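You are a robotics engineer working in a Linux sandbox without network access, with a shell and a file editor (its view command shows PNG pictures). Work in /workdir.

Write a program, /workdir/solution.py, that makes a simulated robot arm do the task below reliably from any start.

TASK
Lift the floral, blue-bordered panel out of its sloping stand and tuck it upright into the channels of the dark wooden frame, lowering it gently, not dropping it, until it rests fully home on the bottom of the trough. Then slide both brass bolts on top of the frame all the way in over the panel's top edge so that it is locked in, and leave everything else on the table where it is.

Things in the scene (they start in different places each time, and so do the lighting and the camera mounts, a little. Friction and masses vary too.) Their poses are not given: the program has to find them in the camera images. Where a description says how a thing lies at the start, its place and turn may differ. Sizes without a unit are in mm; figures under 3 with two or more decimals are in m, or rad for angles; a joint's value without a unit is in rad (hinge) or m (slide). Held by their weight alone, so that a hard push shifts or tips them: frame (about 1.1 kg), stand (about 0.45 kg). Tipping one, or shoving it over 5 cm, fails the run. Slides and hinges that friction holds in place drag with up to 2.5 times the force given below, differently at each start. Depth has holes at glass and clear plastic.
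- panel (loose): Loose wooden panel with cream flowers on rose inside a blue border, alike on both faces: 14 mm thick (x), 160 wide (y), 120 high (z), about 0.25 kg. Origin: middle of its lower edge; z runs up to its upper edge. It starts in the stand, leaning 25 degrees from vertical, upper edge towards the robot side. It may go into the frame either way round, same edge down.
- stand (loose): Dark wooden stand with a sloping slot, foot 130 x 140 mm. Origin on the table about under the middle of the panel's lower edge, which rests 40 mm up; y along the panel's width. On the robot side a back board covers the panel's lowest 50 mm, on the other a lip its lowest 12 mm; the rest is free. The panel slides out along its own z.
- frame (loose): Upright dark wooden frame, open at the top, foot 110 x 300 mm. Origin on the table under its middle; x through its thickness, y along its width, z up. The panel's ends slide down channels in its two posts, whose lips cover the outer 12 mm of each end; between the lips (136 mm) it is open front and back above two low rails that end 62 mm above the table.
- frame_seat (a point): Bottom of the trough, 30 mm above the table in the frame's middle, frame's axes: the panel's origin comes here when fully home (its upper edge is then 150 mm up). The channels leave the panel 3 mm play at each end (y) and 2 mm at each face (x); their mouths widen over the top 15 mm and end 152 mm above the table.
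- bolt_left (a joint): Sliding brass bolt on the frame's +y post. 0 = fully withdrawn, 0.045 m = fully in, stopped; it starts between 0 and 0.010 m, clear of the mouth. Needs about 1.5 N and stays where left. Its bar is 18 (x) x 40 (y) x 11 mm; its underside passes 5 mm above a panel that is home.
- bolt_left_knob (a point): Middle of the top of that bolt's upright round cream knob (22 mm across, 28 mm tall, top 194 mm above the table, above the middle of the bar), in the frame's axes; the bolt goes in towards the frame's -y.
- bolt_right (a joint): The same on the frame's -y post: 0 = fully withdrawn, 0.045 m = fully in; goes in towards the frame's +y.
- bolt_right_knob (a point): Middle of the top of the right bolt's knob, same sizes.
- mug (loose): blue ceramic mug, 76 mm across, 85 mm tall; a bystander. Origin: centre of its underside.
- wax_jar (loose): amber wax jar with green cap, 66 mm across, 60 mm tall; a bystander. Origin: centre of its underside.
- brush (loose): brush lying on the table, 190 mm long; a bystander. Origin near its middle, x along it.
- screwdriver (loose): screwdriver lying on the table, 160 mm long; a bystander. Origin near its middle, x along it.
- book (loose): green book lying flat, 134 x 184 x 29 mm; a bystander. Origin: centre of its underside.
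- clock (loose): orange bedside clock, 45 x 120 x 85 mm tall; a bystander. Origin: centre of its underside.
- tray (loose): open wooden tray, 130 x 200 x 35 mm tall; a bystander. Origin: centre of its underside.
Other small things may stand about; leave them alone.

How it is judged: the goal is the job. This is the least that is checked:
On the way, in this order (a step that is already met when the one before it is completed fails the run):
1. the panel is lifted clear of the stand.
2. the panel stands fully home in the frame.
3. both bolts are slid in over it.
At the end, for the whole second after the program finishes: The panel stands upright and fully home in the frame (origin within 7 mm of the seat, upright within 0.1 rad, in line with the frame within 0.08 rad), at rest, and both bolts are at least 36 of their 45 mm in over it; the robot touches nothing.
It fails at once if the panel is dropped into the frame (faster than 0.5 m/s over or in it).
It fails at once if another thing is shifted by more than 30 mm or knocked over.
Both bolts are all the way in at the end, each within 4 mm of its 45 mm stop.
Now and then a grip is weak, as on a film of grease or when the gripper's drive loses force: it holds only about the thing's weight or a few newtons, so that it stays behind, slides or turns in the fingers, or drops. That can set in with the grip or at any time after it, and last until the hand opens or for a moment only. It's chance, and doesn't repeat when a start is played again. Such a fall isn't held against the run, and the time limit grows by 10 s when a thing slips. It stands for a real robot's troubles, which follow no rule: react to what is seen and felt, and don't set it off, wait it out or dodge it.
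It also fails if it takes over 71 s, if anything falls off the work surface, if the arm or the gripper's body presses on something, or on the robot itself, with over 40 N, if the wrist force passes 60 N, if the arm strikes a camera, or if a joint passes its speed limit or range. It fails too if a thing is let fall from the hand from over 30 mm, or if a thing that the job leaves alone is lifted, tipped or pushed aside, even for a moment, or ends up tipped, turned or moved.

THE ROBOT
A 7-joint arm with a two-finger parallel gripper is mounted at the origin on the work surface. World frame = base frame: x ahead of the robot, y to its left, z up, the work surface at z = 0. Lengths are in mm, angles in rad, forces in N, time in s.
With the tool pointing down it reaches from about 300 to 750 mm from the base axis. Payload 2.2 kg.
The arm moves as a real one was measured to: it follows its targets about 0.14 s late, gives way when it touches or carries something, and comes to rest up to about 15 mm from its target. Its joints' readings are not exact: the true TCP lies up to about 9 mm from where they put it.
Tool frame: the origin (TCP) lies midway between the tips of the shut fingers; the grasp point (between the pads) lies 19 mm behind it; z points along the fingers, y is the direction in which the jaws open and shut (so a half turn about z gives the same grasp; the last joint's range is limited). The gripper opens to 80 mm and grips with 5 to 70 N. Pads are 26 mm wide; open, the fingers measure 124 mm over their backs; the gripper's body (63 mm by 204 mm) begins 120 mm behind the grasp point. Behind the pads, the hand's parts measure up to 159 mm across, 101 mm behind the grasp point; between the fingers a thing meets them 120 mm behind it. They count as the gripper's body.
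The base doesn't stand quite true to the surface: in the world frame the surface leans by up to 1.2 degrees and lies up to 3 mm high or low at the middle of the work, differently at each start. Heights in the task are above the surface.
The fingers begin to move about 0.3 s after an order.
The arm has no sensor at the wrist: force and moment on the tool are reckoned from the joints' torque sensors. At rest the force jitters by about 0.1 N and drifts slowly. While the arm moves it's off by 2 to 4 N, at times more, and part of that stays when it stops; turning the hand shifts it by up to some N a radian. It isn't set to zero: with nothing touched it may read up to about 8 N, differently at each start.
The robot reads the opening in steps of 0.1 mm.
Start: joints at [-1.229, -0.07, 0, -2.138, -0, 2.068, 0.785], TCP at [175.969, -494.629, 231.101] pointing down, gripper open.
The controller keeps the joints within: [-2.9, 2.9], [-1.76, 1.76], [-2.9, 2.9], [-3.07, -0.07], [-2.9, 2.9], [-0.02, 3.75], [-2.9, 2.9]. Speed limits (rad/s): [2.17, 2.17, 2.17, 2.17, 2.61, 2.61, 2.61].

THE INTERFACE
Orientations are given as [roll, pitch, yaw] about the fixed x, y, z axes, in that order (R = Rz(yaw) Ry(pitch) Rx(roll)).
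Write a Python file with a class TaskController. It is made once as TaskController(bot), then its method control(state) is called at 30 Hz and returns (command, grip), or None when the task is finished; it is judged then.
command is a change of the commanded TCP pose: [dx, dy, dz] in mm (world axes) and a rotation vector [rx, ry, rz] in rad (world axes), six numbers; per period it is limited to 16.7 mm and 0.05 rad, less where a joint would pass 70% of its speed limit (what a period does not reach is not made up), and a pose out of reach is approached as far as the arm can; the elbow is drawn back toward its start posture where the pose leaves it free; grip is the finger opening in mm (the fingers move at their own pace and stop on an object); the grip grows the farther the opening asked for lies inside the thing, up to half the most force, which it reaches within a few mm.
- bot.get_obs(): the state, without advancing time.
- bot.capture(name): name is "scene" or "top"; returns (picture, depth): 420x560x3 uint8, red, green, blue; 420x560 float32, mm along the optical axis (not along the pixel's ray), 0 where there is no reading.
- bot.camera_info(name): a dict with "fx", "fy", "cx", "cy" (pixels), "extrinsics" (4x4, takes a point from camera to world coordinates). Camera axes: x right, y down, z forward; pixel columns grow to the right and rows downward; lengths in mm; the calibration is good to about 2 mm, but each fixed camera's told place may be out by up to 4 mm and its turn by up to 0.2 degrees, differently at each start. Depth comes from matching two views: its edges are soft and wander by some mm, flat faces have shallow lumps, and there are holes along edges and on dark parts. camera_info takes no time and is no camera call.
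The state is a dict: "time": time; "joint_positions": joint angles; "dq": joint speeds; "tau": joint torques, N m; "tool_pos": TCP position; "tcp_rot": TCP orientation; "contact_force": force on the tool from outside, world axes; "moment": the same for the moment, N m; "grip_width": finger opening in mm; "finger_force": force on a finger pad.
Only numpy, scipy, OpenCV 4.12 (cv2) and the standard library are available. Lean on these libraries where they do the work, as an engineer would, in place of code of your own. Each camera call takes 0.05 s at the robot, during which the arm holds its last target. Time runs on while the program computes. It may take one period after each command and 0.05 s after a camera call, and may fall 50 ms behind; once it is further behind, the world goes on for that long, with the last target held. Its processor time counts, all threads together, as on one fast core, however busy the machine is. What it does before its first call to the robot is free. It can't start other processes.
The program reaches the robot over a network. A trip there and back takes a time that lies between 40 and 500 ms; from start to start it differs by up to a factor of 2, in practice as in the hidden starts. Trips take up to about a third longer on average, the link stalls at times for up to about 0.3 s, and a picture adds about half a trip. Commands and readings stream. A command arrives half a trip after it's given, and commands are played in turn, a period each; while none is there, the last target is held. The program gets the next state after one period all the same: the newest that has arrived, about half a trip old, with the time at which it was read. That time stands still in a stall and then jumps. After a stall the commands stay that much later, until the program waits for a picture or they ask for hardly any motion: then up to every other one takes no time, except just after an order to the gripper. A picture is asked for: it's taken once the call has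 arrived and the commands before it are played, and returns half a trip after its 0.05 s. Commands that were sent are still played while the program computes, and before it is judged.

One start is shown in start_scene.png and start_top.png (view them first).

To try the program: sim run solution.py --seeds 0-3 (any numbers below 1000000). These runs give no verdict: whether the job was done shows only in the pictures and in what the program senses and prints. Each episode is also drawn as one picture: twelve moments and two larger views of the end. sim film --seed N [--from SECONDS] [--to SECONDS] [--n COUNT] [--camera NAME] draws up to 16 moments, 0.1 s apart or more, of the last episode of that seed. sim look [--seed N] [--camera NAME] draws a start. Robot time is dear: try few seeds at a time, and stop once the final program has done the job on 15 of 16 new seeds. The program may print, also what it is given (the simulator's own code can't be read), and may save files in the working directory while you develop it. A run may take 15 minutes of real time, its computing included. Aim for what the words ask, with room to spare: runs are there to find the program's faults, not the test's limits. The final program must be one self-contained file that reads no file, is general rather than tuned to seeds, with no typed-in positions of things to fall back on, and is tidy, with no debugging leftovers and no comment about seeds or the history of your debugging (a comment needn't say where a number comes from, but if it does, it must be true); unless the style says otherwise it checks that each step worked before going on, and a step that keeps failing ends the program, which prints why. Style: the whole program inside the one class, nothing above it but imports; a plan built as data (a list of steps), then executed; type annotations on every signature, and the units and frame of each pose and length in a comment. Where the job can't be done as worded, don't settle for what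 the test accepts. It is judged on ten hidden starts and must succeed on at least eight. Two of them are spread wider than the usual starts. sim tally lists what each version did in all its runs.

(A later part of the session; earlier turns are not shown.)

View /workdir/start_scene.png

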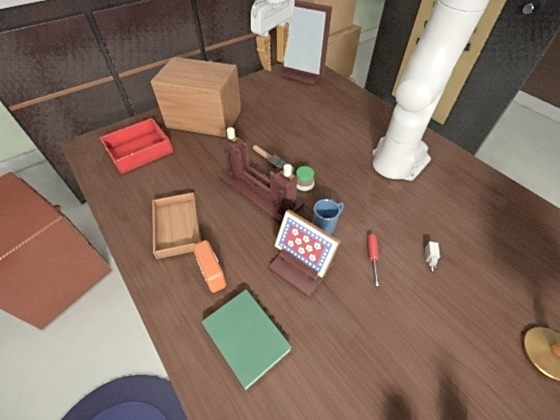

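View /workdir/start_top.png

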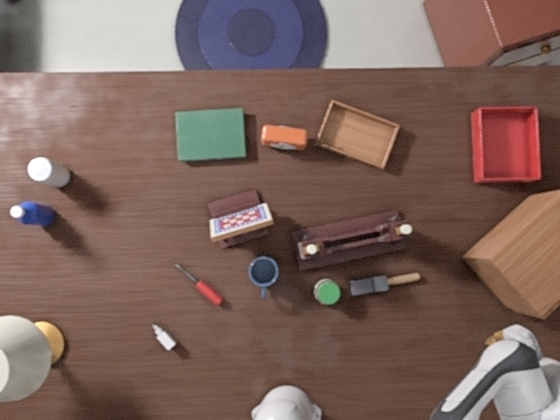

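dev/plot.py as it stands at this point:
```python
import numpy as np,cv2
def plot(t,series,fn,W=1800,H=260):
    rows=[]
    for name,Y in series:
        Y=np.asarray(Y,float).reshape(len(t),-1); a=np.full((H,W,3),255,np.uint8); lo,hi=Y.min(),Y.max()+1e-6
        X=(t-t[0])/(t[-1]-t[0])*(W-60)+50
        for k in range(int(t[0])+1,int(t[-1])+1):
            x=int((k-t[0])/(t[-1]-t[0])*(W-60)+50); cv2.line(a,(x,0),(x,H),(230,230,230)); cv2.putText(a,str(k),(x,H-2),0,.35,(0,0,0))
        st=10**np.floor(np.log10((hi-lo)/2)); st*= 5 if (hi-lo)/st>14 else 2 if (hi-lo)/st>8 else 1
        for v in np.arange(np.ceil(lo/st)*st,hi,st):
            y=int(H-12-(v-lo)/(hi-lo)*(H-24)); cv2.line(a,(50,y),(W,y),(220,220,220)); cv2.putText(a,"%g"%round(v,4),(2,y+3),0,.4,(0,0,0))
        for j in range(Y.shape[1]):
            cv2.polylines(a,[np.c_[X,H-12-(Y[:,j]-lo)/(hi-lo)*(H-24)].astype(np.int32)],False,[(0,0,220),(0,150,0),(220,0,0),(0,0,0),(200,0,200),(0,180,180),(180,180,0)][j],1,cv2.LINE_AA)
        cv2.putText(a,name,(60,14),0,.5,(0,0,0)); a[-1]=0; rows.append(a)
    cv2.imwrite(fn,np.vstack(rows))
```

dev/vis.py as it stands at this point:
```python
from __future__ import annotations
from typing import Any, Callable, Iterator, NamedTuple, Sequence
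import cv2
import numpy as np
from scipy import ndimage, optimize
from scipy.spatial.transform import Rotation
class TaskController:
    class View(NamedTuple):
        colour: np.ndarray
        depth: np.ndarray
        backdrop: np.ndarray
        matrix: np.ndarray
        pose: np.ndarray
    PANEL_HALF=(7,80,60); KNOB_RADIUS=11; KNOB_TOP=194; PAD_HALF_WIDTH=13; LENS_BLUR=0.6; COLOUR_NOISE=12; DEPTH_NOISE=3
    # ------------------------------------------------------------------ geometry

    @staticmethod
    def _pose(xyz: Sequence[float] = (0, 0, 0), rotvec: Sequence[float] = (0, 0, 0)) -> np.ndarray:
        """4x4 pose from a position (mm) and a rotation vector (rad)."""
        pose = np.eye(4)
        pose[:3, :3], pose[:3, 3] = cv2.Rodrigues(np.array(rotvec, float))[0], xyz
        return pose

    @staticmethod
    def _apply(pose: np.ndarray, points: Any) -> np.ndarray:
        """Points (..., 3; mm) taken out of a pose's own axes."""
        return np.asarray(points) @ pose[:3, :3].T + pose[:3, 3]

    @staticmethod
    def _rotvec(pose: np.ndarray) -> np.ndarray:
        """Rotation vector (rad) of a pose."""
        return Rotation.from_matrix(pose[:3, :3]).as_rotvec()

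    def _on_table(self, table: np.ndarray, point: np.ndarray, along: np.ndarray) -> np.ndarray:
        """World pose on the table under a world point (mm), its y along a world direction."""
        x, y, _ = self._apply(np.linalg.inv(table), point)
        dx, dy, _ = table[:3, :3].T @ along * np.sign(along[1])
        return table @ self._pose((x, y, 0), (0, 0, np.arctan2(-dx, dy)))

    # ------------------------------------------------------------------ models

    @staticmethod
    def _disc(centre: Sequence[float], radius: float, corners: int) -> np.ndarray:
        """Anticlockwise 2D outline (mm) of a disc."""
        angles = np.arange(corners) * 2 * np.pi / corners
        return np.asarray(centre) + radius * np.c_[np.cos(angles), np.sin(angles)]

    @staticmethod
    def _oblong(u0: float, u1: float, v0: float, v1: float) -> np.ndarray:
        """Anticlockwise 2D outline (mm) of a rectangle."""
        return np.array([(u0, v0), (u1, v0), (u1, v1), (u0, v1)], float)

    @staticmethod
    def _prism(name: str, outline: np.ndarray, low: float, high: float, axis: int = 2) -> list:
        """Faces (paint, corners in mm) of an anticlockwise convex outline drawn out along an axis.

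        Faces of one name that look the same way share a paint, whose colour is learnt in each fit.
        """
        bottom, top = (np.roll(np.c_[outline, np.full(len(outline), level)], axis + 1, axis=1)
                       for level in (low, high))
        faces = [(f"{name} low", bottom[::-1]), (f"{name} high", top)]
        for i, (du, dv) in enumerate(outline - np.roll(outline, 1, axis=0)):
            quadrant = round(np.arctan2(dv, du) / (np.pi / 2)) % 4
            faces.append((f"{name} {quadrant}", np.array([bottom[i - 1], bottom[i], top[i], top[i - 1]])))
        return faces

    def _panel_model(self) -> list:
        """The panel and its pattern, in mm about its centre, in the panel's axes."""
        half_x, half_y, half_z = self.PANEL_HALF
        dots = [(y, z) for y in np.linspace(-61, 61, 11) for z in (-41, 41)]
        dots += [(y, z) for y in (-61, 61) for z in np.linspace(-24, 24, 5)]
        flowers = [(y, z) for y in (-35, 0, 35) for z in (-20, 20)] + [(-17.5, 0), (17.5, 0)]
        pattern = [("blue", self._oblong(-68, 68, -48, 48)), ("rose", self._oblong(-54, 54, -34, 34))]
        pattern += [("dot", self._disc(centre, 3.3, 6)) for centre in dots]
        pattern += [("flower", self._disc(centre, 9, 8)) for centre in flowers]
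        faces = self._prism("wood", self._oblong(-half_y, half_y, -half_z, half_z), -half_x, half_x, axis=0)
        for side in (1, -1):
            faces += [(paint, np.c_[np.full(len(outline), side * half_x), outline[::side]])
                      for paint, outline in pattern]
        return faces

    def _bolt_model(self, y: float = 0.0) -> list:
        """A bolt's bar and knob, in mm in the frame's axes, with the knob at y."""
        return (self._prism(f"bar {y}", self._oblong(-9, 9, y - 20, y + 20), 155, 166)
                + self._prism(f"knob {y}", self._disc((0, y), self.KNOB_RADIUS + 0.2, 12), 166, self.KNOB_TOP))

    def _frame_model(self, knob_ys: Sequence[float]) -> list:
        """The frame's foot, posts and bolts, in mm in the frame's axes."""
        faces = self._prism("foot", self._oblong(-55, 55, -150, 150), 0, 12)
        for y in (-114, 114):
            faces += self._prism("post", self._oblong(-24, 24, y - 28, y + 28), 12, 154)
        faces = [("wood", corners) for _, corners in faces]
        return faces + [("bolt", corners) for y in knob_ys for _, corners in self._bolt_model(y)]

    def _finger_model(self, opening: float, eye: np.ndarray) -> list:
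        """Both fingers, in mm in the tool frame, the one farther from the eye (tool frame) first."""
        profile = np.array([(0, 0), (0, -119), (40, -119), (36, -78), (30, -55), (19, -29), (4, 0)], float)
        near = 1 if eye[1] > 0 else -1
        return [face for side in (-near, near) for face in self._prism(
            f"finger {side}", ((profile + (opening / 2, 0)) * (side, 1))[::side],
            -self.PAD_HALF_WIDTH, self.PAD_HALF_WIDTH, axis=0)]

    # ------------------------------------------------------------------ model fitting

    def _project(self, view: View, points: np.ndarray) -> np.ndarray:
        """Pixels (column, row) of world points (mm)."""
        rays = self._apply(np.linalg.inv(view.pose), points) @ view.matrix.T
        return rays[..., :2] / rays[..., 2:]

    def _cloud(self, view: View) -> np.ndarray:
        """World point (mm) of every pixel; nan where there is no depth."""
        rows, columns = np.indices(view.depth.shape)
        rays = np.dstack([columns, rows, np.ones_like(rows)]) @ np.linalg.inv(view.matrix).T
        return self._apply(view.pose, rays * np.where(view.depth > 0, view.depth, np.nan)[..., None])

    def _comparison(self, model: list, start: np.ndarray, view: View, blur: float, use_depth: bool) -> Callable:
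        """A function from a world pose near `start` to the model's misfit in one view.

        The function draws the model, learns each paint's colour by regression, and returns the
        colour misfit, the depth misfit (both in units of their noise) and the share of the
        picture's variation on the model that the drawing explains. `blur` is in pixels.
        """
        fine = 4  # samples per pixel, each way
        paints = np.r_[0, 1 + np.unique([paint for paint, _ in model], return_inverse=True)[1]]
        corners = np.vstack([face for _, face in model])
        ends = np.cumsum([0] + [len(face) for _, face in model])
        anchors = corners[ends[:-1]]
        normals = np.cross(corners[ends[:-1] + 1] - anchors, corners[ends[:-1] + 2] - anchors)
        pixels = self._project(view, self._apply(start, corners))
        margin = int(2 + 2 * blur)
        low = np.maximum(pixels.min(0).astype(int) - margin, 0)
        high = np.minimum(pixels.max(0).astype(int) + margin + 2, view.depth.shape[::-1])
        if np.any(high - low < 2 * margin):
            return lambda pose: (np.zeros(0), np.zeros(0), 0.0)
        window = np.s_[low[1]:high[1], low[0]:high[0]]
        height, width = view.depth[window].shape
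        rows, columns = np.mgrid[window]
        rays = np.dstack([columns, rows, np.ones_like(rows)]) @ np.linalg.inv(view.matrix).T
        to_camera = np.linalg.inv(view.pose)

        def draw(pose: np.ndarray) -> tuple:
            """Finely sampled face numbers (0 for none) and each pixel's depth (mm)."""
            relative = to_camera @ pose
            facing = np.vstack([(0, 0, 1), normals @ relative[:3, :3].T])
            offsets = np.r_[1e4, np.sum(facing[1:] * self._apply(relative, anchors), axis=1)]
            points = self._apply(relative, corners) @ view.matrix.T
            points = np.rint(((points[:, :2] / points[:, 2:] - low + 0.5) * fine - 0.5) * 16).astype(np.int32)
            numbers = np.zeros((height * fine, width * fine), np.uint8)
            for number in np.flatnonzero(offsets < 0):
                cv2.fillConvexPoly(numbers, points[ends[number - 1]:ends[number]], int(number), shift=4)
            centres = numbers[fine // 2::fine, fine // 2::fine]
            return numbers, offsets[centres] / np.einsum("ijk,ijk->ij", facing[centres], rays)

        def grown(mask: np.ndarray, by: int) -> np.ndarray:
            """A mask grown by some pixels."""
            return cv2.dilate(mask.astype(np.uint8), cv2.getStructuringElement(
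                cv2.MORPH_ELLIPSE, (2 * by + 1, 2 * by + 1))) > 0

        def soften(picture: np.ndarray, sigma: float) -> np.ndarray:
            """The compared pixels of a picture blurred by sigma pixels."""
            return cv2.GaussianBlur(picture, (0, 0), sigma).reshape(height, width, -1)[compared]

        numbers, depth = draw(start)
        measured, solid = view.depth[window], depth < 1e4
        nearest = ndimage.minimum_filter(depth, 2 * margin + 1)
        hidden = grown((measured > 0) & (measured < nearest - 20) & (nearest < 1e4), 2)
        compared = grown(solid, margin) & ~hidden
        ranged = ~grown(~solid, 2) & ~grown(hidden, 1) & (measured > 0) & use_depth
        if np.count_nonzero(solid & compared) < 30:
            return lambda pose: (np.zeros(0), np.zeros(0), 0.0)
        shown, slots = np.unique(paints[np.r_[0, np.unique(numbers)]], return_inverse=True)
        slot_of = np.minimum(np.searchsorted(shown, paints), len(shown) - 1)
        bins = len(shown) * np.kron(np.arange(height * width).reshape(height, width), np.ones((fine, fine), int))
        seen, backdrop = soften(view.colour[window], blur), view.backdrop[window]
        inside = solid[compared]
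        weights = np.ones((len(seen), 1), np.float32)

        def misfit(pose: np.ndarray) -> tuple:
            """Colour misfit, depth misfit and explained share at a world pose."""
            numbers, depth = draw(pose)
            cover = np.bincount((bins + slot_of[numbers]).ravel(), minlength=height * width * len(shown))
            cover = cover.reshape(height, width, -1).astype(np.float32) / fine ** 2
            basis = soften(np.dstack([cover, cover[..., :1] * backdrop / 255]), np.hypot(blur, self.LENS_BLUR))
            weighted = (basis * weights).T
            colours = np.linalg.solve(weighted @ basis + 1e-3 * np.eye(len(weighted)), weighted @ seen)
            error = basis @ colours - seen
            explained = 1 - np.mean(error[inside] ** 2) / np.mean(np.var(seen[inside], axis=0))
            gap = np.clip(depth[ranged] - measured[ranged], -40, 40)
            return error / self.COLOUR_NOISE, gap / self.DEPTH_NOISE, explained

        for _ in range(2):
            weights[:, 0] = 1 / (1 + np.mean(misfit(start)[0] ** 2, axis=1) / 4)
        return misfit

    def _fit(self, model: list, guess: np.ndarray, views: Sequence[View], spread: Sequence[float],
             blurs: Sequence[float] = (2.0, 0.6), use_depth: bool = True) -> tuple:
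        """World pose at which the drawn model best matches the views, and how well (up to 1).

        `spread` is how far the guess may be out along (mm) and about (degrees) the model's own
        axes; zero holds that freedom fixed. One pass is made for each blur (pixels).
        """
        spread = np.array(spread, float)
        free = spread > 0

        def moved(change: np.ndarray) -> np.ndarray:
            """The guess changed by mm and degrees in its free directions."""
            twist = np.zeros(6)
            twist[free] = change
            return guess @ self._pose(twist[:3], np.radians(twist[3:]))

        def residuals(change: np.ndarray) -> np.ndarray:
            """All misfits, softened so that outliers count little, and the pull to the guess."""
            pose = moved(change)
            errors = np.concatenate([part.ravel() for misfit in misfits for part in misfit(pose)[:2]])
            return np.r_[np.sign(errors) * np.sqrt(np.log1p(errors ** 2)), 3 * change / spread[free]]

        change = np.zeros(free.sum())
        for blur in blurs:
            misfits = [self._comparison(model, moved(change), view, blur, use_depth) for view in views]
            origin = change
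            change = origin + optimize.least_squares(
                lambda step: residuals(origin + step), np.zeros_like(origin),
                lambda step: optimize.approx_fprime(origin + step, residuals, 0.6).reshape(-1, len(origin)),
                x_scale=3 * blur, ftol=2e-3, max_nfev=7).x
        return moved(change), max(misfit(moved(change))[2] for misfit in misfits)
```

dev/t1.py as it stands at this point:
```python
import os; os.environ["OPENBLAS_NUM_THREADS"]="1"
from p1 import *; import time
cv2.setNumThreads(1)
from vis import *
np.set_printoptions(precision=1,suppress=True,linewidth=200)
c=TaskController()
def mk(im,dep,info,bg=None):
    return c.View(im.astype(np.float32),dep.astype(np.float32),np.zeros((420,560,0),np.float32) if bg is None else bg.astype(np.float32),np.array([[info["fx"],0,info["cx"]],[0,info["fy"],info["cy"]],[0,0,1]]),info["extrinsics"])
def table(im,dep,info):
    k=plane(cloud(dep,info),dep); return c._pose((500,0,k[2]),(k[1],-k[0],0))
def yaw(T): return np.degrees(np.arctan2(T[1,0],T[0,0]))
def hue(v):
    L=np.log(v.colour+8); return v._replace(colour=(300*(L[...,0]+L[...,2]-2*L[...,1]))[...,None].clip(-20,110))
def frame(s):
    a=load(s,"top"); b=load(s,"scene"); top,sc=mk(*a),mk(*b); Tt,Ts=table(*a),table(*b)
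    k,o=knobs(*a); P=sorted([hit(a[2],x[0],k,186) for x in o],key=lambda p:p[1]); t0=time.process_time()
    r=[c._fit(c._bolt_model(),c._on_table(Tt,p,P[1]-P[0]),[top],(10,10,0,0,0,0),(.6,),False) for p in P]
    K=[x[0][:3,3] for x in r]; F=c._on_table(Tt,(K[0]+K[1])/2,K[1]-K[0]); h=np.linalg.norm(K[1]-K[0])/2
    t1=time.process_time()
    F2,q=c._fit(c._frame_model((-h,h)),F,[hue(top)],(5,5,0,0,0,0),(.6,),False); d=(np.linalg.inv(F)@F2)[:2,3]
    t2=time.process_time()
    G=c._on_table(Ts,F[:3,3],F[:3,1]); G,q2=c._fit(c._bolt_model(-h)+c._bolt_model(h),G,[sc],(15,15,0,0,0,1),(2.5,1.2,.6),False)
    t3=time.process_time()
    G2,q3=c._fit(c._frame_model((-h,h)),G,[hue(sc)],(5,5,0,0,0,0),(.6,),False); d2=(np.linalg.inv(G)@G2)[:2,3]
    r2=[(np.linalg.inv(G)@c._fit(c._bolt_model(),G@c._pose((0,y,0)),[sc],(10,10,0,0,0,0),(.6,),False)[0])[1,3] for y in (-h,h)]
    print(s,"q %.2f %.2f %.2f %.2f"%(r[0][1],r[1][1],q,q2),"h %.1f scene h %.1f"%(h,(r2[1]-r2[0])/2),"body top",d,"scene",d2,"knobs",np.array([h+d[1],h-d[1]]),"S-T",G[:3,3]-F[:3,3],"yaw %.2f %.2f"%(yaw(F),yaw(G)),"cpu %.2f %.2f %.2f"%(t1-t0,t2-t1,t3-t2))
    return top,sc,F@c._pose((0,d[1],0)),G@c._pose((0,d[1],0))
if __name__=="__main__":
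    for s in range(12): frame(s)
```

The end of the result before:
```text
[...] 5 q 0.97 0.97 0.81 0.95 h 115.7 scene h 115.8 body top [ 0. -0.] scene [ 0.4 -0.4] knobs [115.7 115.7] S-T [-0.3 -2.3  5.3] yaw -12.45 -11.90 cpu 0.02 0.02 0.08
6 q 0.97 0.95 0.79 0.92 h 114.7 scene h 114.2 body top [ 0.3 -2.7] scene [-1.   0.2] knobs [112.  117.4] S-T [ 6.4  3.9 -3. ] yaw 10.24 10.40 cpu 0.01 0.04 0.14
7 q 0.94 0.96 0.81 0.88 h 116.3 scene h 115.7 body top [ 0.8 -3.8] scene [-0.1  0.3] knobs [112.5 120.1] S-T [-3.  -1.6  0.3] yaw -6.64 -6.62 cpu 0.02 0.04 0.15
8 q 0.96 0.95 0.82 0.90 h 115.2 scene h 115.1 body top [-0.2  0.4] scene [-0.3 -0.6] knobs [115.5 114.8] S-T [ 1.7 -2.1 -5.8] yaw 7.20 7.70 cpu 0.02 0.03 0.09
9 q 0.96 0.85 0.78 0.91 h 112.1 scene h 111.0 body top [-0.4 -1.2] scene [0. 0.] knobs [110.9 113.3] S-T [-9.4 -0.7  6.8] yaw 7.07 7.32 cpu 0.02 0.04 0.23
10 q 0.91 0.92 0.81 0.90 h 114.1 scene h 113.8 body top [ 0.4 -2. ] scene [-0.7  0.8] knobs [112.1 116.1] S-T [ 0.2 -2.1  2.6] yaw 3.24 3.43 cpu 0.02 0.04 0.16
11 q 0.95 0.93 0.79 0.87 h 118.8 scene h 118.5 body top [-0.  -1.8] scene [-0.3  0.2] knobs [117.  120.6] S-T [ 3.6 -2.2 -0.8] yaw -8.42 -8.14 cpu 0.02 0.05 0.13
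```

```bash
cd /workdir; cat > dev/t2.py <<'E'
from t1 import *
import io,contextlib
def fm(h,foot=12,po=142,px=24):
    faces = c._prism("foot", c._oblong(-55, 55, -150, 150), 0, foot)
    for a,b in ((-po,-86),(86,po)): faces += c._prism("post", c._oblong(-px, px, a,b), foot, 154)
    faces = [("wood", k) for _, k in faces]
    return faces + [("bolt", k) for y in (-h,h) for _, k in c._bolt_model(y)]
ims=[]
for s in range(12):
    with contextlib.redirect_stdout(io.StringIO()): top,sc,F,G=frame(s)
    row=[]
    for v,T in ((top,F),(sc,G)):
        P=lambda pts:(c._project(v,c._apply(T,pts)))
        ctr=P([0,0,80]).astype(int); k=4 
        x0,y0=ctr[0]-(80 if v is top else 70),ctr[1]-(35 if v is top else 70)
        hh=hue(v).colour[y0:y0+(70 if v is top else 140),x0:x0+(160 if v is top else 140),0]
        a=cv2.applyColorMap(cv2.resize(np.clip(hh*2,0,255).astype(np.uint8),None,fx=k,fy=k,interpolation=cv2.INTER_CUBIC),cv2.COLORMAP_TURBO)
        for n,f in fm(115)[:18]: cv2.polylines(a,[(((P(f)-[x0,y0])+.5)*k*16-8).astype(np.int32)],True,(255,255,255),1,cv2.LINE_AA,4)
        row.append(a)
    ims.append(row)
cv2.imwrite("pics/z.png",np.vstack([np.hstack([r[0] for r in ims[i*3:i*3+3]]) for i in range(4)]))
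cv2.imwrite("pics/z2.png",np.vstack([np.hstack([r[1] for r in ims[i*3:i*3+3]]) for i in range(2,4)]))
E
python3 dev/t2.py
```

View /workdir/pics/z.png

View /workdir/pics/z2.png

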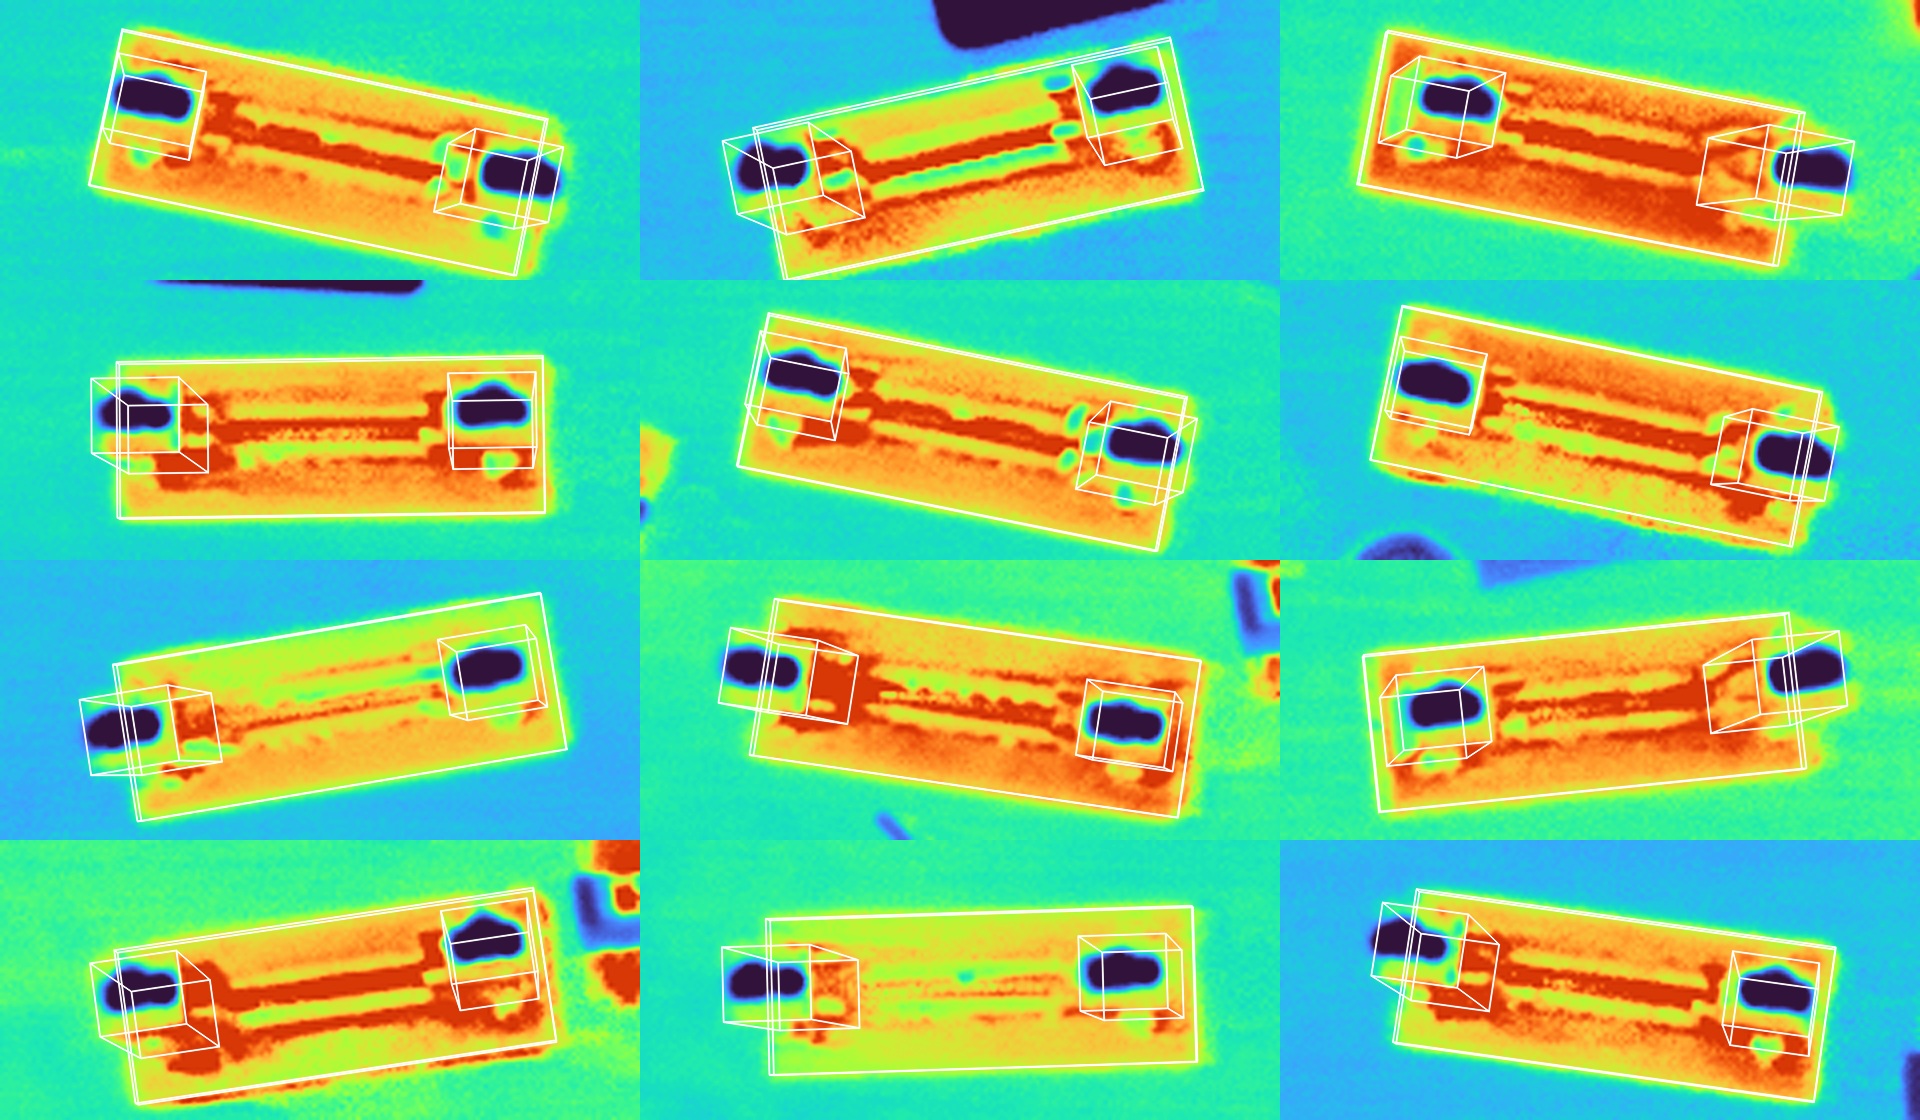

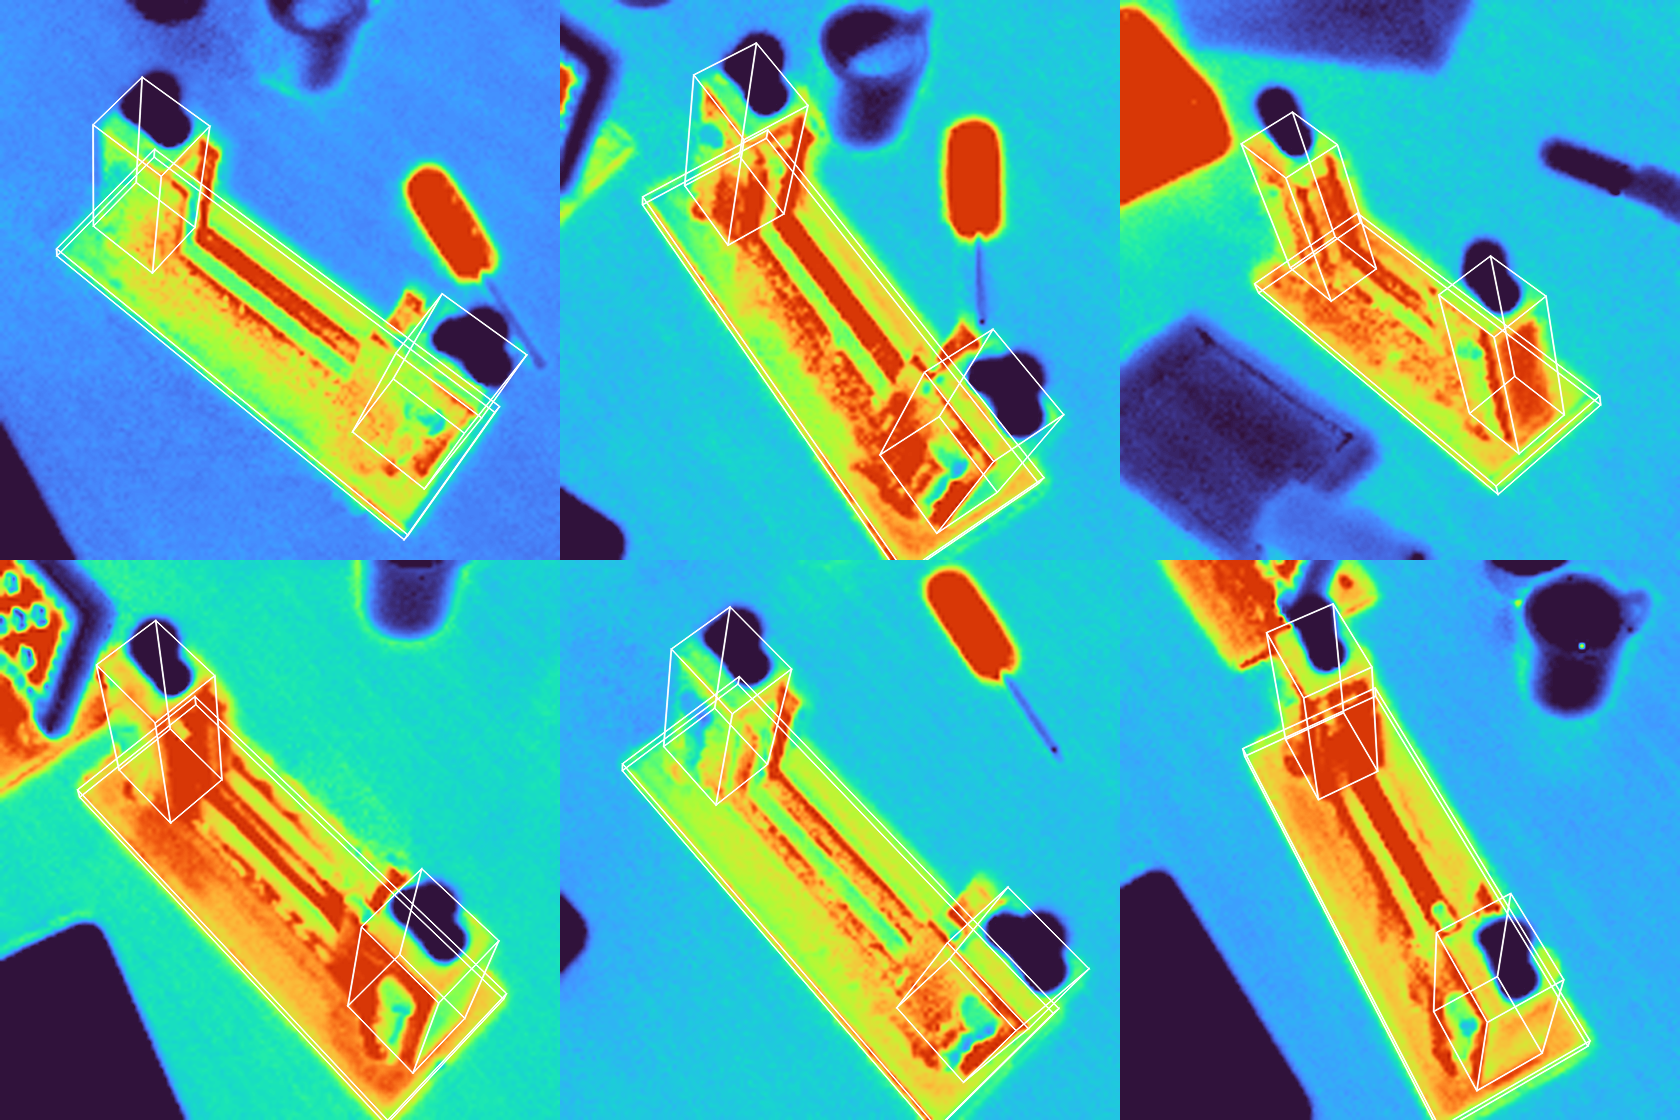

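```bash
cd /workdir; python3 - <<'E'
s=open("dev/vision.txt").read()
a=s.index("    def _frame_model"); b=s.index("    def _finger_model")
s=s[:a]+'''    def _frame_model(self) -> list:
        """The frame's foot, lips and posts, all in one paint, in mm in the frame's axes."""
        faces = self._prism("foot", self._oblong(-55, 55, -150, 150), 0, 12)
        for y in (-105, 105):
            faces += self._prism("post", self._oblong(-23, 23, y - 37, y + 37), 12, 153)
        return [("wood", corners) for _, corners in faces]

'''+s[b:]
s=s.replace("compared = grown(solid, margin) & ~hidden","compared = grown(solid, margin) & ~hidden & ~np.isnan(cv2.GaussianBlur(view.colour[window][..., 0], (0, 0), blur))")
open("dev/vision.txt","w").write(s)
s=open("dev/t1.py").read()
s=s.replace("c._frame_model((-h,h))","c._frame_model()").replace("L=np.log(v.colour+8);","L=np.log(v.colour+8); L[v.colour[...,1]>145]=np.nan;").replace("(5,5,0,0,0,0),(.6,)","(5,5,0,0,0,0),(.6,.6)")
open("dev/t1.py","w").write(s)
E
cat dev/head.txt dev/vision.txt > dev/vis.py; python3 dev/t1.py | cut -c1-130
```

```text
0 q 0.98 0.93 0.19 0.91 h 116.3 scene h 116.2 body top [ 0.9 -2.3] scene [ 0.2 -2.1] knobs [114.  118.6] S-T [-8.6 -3.7  1. ] yaw 
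1 q 0.98 0.91 0.22 0.91 h 114.8 scene h 114.0 body top [-2.6  1.2] scene [1.1 1.6] knobs [116.  113.7] S-T [ 2.8 -7.   0.2] yaw 11
2 q 0.96 0.94 0.23 0.92 h 115.1 scene h 115.1 body top [-0.8 -2.3] scene [0.4 1.6] knobs [112.8 117.4] S-T [-8.7  0.4 -7.5] yaw -1
3 q 0.93 0.94 0.14 0.91 h 113.7 scene h 113.9 body top [-0.5 -3. ] scene [0.7 0.1] knobs [110.7 116.7] S-T [-1.8  1.2 -5.5] yaw 2.
4 q 0.95 0.95 0.25 0.89 h 111.0 scene h 111.1 body top [ 0.  -2.2] scene [-0.6 -0.7] knobs [108.7 113.2] S-T [2.3 1.5 0.1] yaw -10
5 q 0.97 0.97 0.18 0.95 h 115.7 scene h 115.8 body top [ 0.1 -2.6] scene [ 0.9 -2.3] knobs [113.2 118.3] S-T [-0.3 -2.3  5.3] yaw 
6 q 0.97 0.95 0.16 0.92 h 114.7 scene h 114.2 body top [-0.2 -4. ] scene [-1.6  0.4] knobs [110.7 118.8] S-T [ 6.4  3.9 -3. ] yaw 
7 q 0.94 0.96 0.10 0.88 h 116.3 scene h 115.7 body top [ 0.4 -7.8] scene [0.1 2.7] knobs [108.5 124.1] S-T [-3.  -1.6  0.3] yaw -6
8 q 0.96 0.95 0.22 0.90 h 115.2 scene h 115.1 body top [-1.1 -4.7] scene [-1.  -4.8] knobs [110.5 119.9] S-T [ 1.7 -2.1 -5.8] yaw 
9 q 0.96 0.85 0.04 0.91 h 112.1 scene h 111.0 body top [-3.  -7.3] scene [ 0.3 -0.9] knobs [104.8 119.5] S-T [-9.4 -0.7  6.8] yaw 
10 q 0.91 0.92 0.09 0.90 h 114.1 scene h 113.8 body top [-0.3 -1.6] scene [0.5 1.5] knobs [112.5 115.7] S-T [ 0.2 -2.1  2.6] yaw 3
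11 q 0.95 0.93 0.14 0.87 h 118.8 scene h 118.5 body top [-0.3 -1.8] scene [-0.1  0.4] knobs [117.  120.6] S-T [ 3.6 -2.2 -0.8] yaw
```

```bash
cd /workdir; cat > dev/t3.py <<'E'
from t1 import *
import io,contextlib
def fm(eye,hf=12,xr=19,xp=22,yo=140,yf=89,xf=15,hp=154,xt=20):
    S=[]
    for sx in (-1,1):
        S.append((0,sx*14,c._prism("rail",(c._oblong(9,xr,-68,68)*(sx,1))[::sx],hf,62)))
        for sy in (-1,1):
            o=(np.array([(hf,9),(137,9),(152,xf),(152,xt),(hf,xr)],float)*(1,sx))[::sx]
            S.append((sy*76,sx*14,c._prism("lip%d%d"%(sx,sy),o,min(sy*68,sy*83),max(sy*68,sy*83),axis=1)))
    for sy in (-1,1):
        o=(np.array([(83,hf),(yo,hf),(yo,hp),(yf,hp),(83,137)],float)*(sy,1))[::sy]
        S.append((sy*112,0,c._prism("post%d"%sy,o,-xp,xp,axis=0)))
    ey=np.clip(eye[1],-112,112); ey=0 if abs(eye[1])<68 else np.sign(ey)*(76 if abs(ey)<83 else 112)
    S.sort(key=lambda s:(-abs(s[0]-ey),-abs(s[1]-eye[0])))
    return c._prism("foot",c._oblong(-55,55,-150,150),0,hf)+c._prism("tr",c._oblong(-9,9,-83,83),hf,30)+[f for s in S for f in s[2]]
def nb(v):
    a=v.colour.copy(); a[a[...,1]>145]=np.nan; return v._replace(colour=a)
D=[]
for s in range(12):
    with contextlib.redirect_stdout(io.StringIO()) as f: top,sc,F,G=frame(s)
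    import re; m=re.search(r"top \[(.*?)\] scene \[(.*?)\]",f.getvalue()); d=float(m[1].split()[1]); hs=float(m[2].split()[1])
    D.append((top,sc,F@c._pose((0,-d,0)),G@c._pose((0,-d,0)),d,hs))
def cost(v,T,kw):
    f=c._comparison(fm(c._apply(np.linalg.inv(T),v.pose[:3,3]),**kw),T,nb(v),.6,False); e=f(T)[0]; return np.log1p(e**2).mean()
kw=dict(hf=12,xr=19,xp=22,yo=140,yf=89,xf=15,hp=154,xt=20)
for it in range(2):
    fits=[]
    for s,(top,sc,F,G,d,hs) in enumerate(D):
        o=[]
        for v,T,dep in ((top,F,False),(sc,G,False),(sc,G,True)):
            T2,q=c._fit(fm(c._apply(np.linalg.inv(T),v.pose[:3,3]),**kw),T,[nb(v)],(5,5,0,0,0,0),(1.,.6,.6),dep); o.append((np.linalg.inv(T)@T2)[:2,3])
            if v is sc and not dep: fits.append((v,T2))
        print(s,"hue top %.1f scene %.1f | rgb top,scene,scene+depth"%(d,hs),*o)
    for k in kw:
        vals=kw[k]+np.arange(-3,4); cs=[np.mean([cost(v,T,{**kw,k:x}) for v,T in fits]) for x in vals]; kw[k]=int(vals[np.argmin(cs)])
    print(kw)
E
python3 dev/t3.py
```

```text
0 hue top -2.3 scene -2.1 | rgb top,scene,scene+depth [ 6.5 -2.5] [ 2.7 -2.4] [ 2.  -1.2]
1 hue top 1.2 scene 1.6 | rgb top,scene,scene+depth [-0.3  0.3] [1.1 2.4] [0.7 1.3]
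2 hue top -2.3 scene 1.6 | rgb top,scene,scene+depth [ 8.8 -1.7] [ 9.5 -6.6] [1.4 1.3]
3 hue top -3.0 scene 0.1 | rgb top,scene,scene+depth [-1.8 -3.3] [ 1.  -0.1] [0.9 0.1]
4 hue top -2.2 scene -0.7 | rgb top,scene,scene+depth [10.  -7.8] [ 2.1 -1.2] [ 1.3 -0.7]
5 hue top -2.6 scene -2.3 | rgb top,scene,scene+depth [-2.7 -0.5] [4.5 3.1] [ 1.4 -0.1]
6 hue top -4.0 scene 0.4 | rgb top,scene,scene+depth [ 9.4 -5.9] [ 0.2 -0.1] [0.2 0.1]
7 hue top -7.8 scene 2.7 | rgb top,scene,scene+depth [13.  -3.6] [1.2 1.7] [0.9 1. ]
8 hue top -4.7 scene -4.8 | rgb top,scene,scene+depth [ 7.1 -5.8] [ 1.8 -0.4] [ 1.9 -1.2]
9 hue top -7.3 scene -0.9 | rgb top,scene,scene+depth [-2.8 -4.4] [0. 0.] [0. 0.]
10 hue top -1.6 scene 1.5 | rgb top,scene,scene+depth [ 0.1 -0. ] [0.3 0.4] [0.4 0.3]
11 hue top -1.8 scene 0.4 | rgb top,scene,scene+depth [-2.  -0.8] [-0.   0.1] [0.5 0.7]
{'hf': 9, 'xr': 20, 'xp': 22, 'yo': 139, 'yf': 88, 'xf': 13, 'hp': 154, 'xt': 19}
0 hue top -2.3 scene -2.1 | rgb top,scene,scene+depth [ 7.  -3.1] [2.7 0. ] [ 1.5 -0.9]
1 hue top 1.2 scene 1.6 | rgb top,scene,scene+depth [-0.5  0.1] [5.1 2.3] [0.7 1.1]
2 hue top -2.3 scene 1.6 | rgb top,scene,scene+depth [ 2.3 -1.7] [ 5.  -0.6] [1.  1.5]
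3 hue top -3.0 scene 0.1 | rgb top,scene,scene+depth [-1.4 -3.4] [ 0.7 -0.6] [0.7 0.3]
4 hue top -2.2 scene -0.7 | rgb top,scene,scene+depth [11.8 -8.2] [2.6 1.3] [ 0.9 -0.1]
5 hue top -2.6 scene -2.3 | rgb top,scene,scene+depth [-3.2 -0.8] [3.3 0.5] [1.5 0.1]
6 hue top -4.0 scene 0.4 | rgb top,scene,scene+depth [ 9.8 -5.1] [-0.1 -1.5] [0. 0.]
7 hue top -7.8 scene 2.7 | rgb top,scene,scene+depth [13.5 -3.3] [1.  1.7] [0.8 1.3]
8 hue top -4.7 scene -4.8 | rgb top,scene,scene+depth [ 3.3 -5.6] [ 1.4 -0.7] [ 1.3 -0.6]
9 hue top -7.3 scene -0.9 | rgb top,scene,scene+depth [-2.7 -5. ] [0. 0.] [0. 0.]
10 hue top -1.6 scene 1.5 | rgb top,scene,scene+depth [-0.1  0.2] [-0.2  0.3] [0.3 0.3]
11 hue top -1.8 scene 0.4 | rgb top,scene,scene+depth [-1.6 -0.5] [-0.3  1.1] [0.5 0.9]
{'hf': 6, 'xr': 20, 'xp': 22, 'yo': 139, 'yf': 88, 'xf': 13, 'hp': 154, 'xt': 19}
```

```bash
cd /workdir; sed -n '1,/^kw=/p' dev/t3.py > dev/t4.py; cat >> dev/t4.py <<'E'
from plot import plot
kw=dict(hf=10,xr=20,xp=22,yo=139,yf=88,xf=14,hp=154,xt=19)
rows=[]
for s,(top,sc,F,G,d,hs) in enumerate(D):
    m=fm(c._apply(np.linalg.inv(G),sc.pose[:3,3]),**kw)
    o=[(np.linalg.inv(G)@c._fit(m,G@c._pose((0,y,0)),[nb(sc)],(0,15,0,0,0,0),(1.,.6,.6),True)[0])[1,3] for y in (-4,4)]
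    P=c._apply(np.linalg.inv(G),c._cloud(sc)); k=(abs(P[...,0])<12)&(P[...,2]>35)&(P[...,2]<130)&(abs(P[...,1]-139)<10)
    r=[]
    for v,T in ((top,F),(sc,G)):
        y,x=np.mgrid[-165:165:.5,-60:60:1.]
        uv=c._project(v,c._apply(T,np.dstack([x,y,0*x+10]))).astype(np.float32)
        a=cv2.remap(v.colour,uv[...,0],uv[...,1],cv2.INTER_CUBIC)
        a=np.clip(a*1.7,0,255).astype(np.uint8)[...,::-1].copy(); a[[30,630],::8]=(0,255,0)
        r.append(np.vstack([a[:70],a[-70:]]))
    rows.append(cv2.resize(np.vstack(r),None,fx=2.6,fy=2.6))
    print(s,"hue %.1f %.1f"%(d,hs),np.array(o),"outer face",k.sum(),np.median(P[k][:,1]) if k.any() else "")
cv2.imwrite("pics/z.png",np.vstack([np.hstack(rows[:6]),np.hstack(rows[6:])]))
E
python3 dev/t4.py
```

View /workdir/pics/z.png

```text
0 hue -2.3 -2.1 [-3.9  4. ] outer face 146 136.12486445499837
1 hue 1.2 1.6 [1.5 4. ] outer face 16 142.75904097277987
2 hue -2.3 1.6 [1.8 3.7] outer face 146 140.9923858109254
3 hue -3.0 0.1 [-0.9  4. ] outer face 57 138.76604890277767
4 hue -2.2 -0.7 [-1.6  3.4] outer face 142 138.3412240087843
5 hue -2.6 -2.3 [-0.9  4. ] outer face 124 138.33675376981256
6 hue -4.0 0.4 [-4.   3.5] outer face 15 135.4860693753848
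7 hue -7.8 2.7 [0.5 3.8] outer face 45 141.7099078983286
8 hue -4.7 -4.8 [-3.7  3.4] outer face 137 137.05306242055283
9 hue -7.3 -0.9 [-0.6  4. ] outer face 53 139.1677526621599
10 hue -1.6 1.5 [-0.1  4. ] outer face 15 141.03114395827617
11 hue -1.8 0.4 [1.9 4. ] outer face 99 141.33755941957386
```

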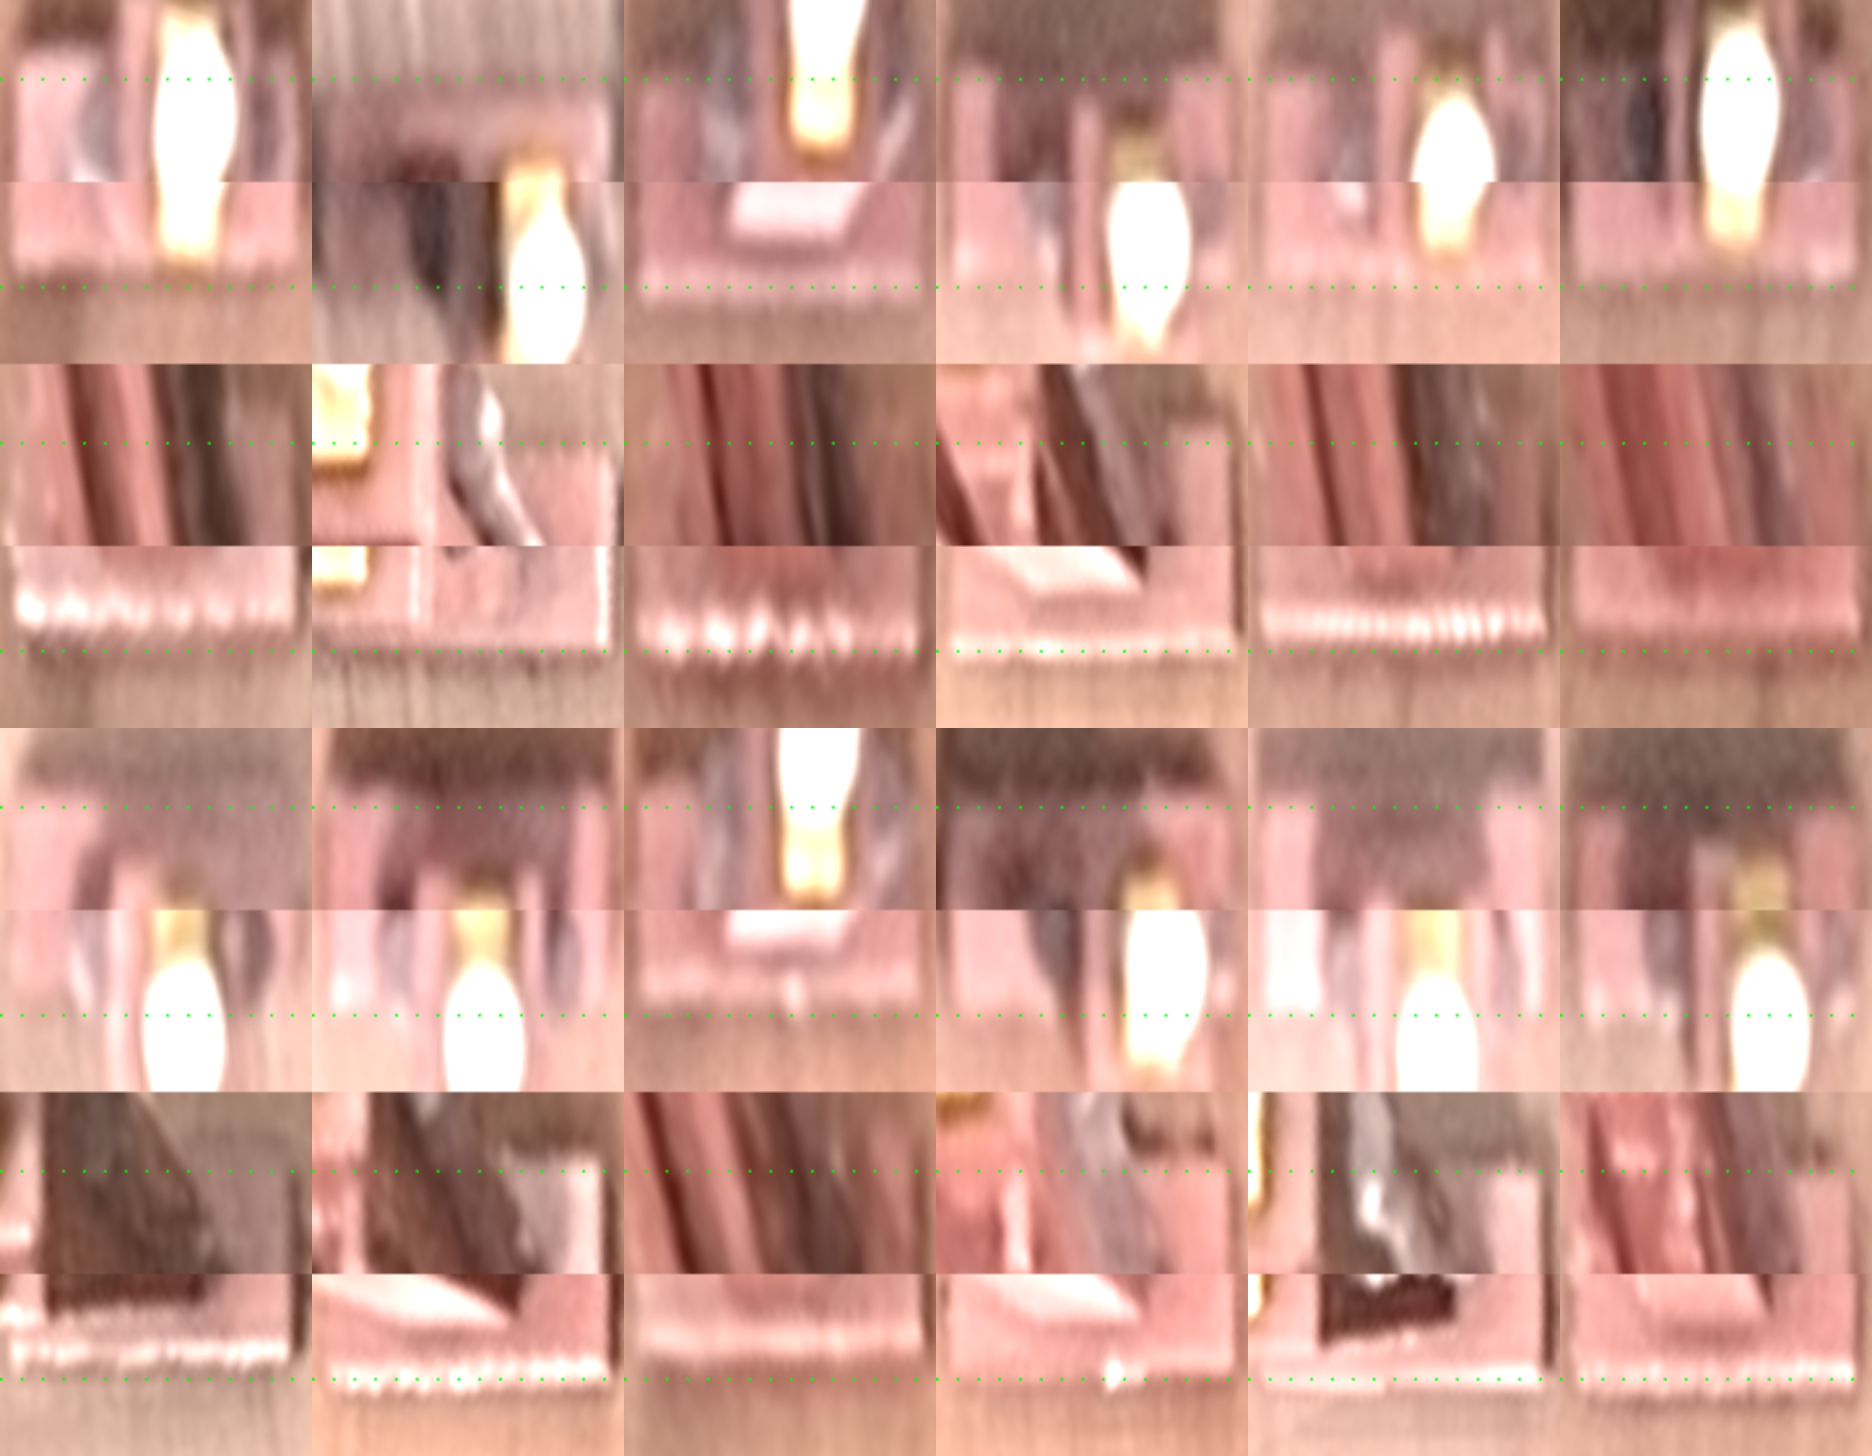

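```bash
cd /workdir; sed -n '1,/^kw=/p' dev/t3.py > dev/t4.py; cat >> dev/t4.py <<'E'
for s,(top,sc,F,G,d,hs) in enumerate(D):
    P=c._apply(np.linalg.inv(G),c._cloud(sc)); k=(abs(P[...,0])<12)&(P[...,2]>35)&(P[...,2]<130)&(abs(P[...,1]-139)<10)
    r=[];ds=np.arange(-8,8.01,.25); tot=0
    for v,T in ((top,F),(sc,G)):
        sc_=[]
        for e in (-150,150):
            y,x=np.meshgrid(ds+e,np.r_[-52:-28,29:53],indexing="ij")
            uv=c._project(v,c._apply(T,np.dstack([x,y,0*x+8]))).astype(np.float32)
            a=cv2.remap(np.log(v.colour+8),uv[...,0],uv[...,1],cv2.INTER_CUBIC)
            g=ndimage.gaussian_filter(a,(5,3,0),order=(1,0,0),mode="nearest")
            hg=(g[...,0]+g[...,2]-2*g[...,1])*-np.sign(e)
            l=np.minimum(np.abs(g.mean(2)),.02).mean(1)
            sc_.append((l,np.clip(hg,0,.01).mean(1)))
        sc_=np.array(sc_); n=sc_/sc_.max(2,keepdims=True)
        r.append(np.r_[ds[sc_.argmax(2)].T.ravel(),ds[n.sum((0,1)).argmax()]]); 
    print(s,"top(lum-,lum+,hue-,hue+,all)",r[0],"scene",r[1],"outer face",k.sum(),"%.1f"%(np.median(P[k][:,1])-139.5))
E
python3 dev/t4.py
```

```text
0 top(lum-,lum+,hue-,hue+,all) [-6.  -3.8  1.5  1.5  1.8] scene [-6.2 -6.  -4.   2.  -5.8] outer face 146 -3.4
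1 top(lum-,lum+,hue-,hue+,all) [3.2 3.8 0.  1.8 2.5] scene [ 1.5 -1.   5.   3.5  4. ] outer face 16 3.3
2 top(lum-,lum+,hue-,hue+,all) [-0.8  2.2 -6.5 -4.5 -5.2] scene [-1.  -1.5 -1.2  6.  -1.2] outer face 146 1.5
3 top(lum-,lum+,hue-,hue+,all) [-2.2 -0.5 -6.2 -6.5 -6.2] scene [-3.8  0.8  5.8 -4.  -4.2] outer face 57 -0.7
4 top(lum-,lum+,hue-,hue+,all) [-1.2 -0.8 -6.  -5.5 -6. ] scene [-5.5 -3.2 -3.8  2.8 -4.2] outer face 142 -1.2
5 top(lum-,lum+,hue-,hue+,all) [-4.  -1.5 -6.8  3.2 -6.2] scene [-4.2 -4.8 -4.8  1.5 -4.5] outer face 124 -1.2
6 top(lum-,lum+,hue-,hue+,all) [-3.5 -4.5 -6.2 -1.8 -4.5] scene [-5.8 -3.5 -3.5 -6.8 -7. ] outer face 15 -4.0
7 top(lum-,lum+,hue-,hue+,all) [-3.8 -1.   4.2 -5.8 -6.2] scene [-4.   1.5 -4.2 -4.  -4. ] outer face 45 2.2
8 top(lum-,lum+,hue-,hue+,all) [-5.5 -2.5 -1.5  3.  -2.5] scene [-0.8 -5.8 -1.   2.  -0.2] outer face 137 -2.4
9 top(lum-,lum+,hue-,hue+,all) [-2.5 -0.2 -7.   5.   5.2] scene [-3.  -0.8 -6.5  2.8 -2.5] outer face 53 -0.3
10 top(lum-,lum+,hue-,hue+,all) [-2.8 -0.2 -6.2  4.  -0.8] scene [-0.2  2.  -5.8 -2.2 -2.2] outer face 15 1.5
11 top(lum-,lum+,hue-,hue+,all) [ 0.2 -5.  -4.5 -4.2 -4.8] scene [-1.   1.5 -1.2 -4.2 -3.2] outer face 99 1.8
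```

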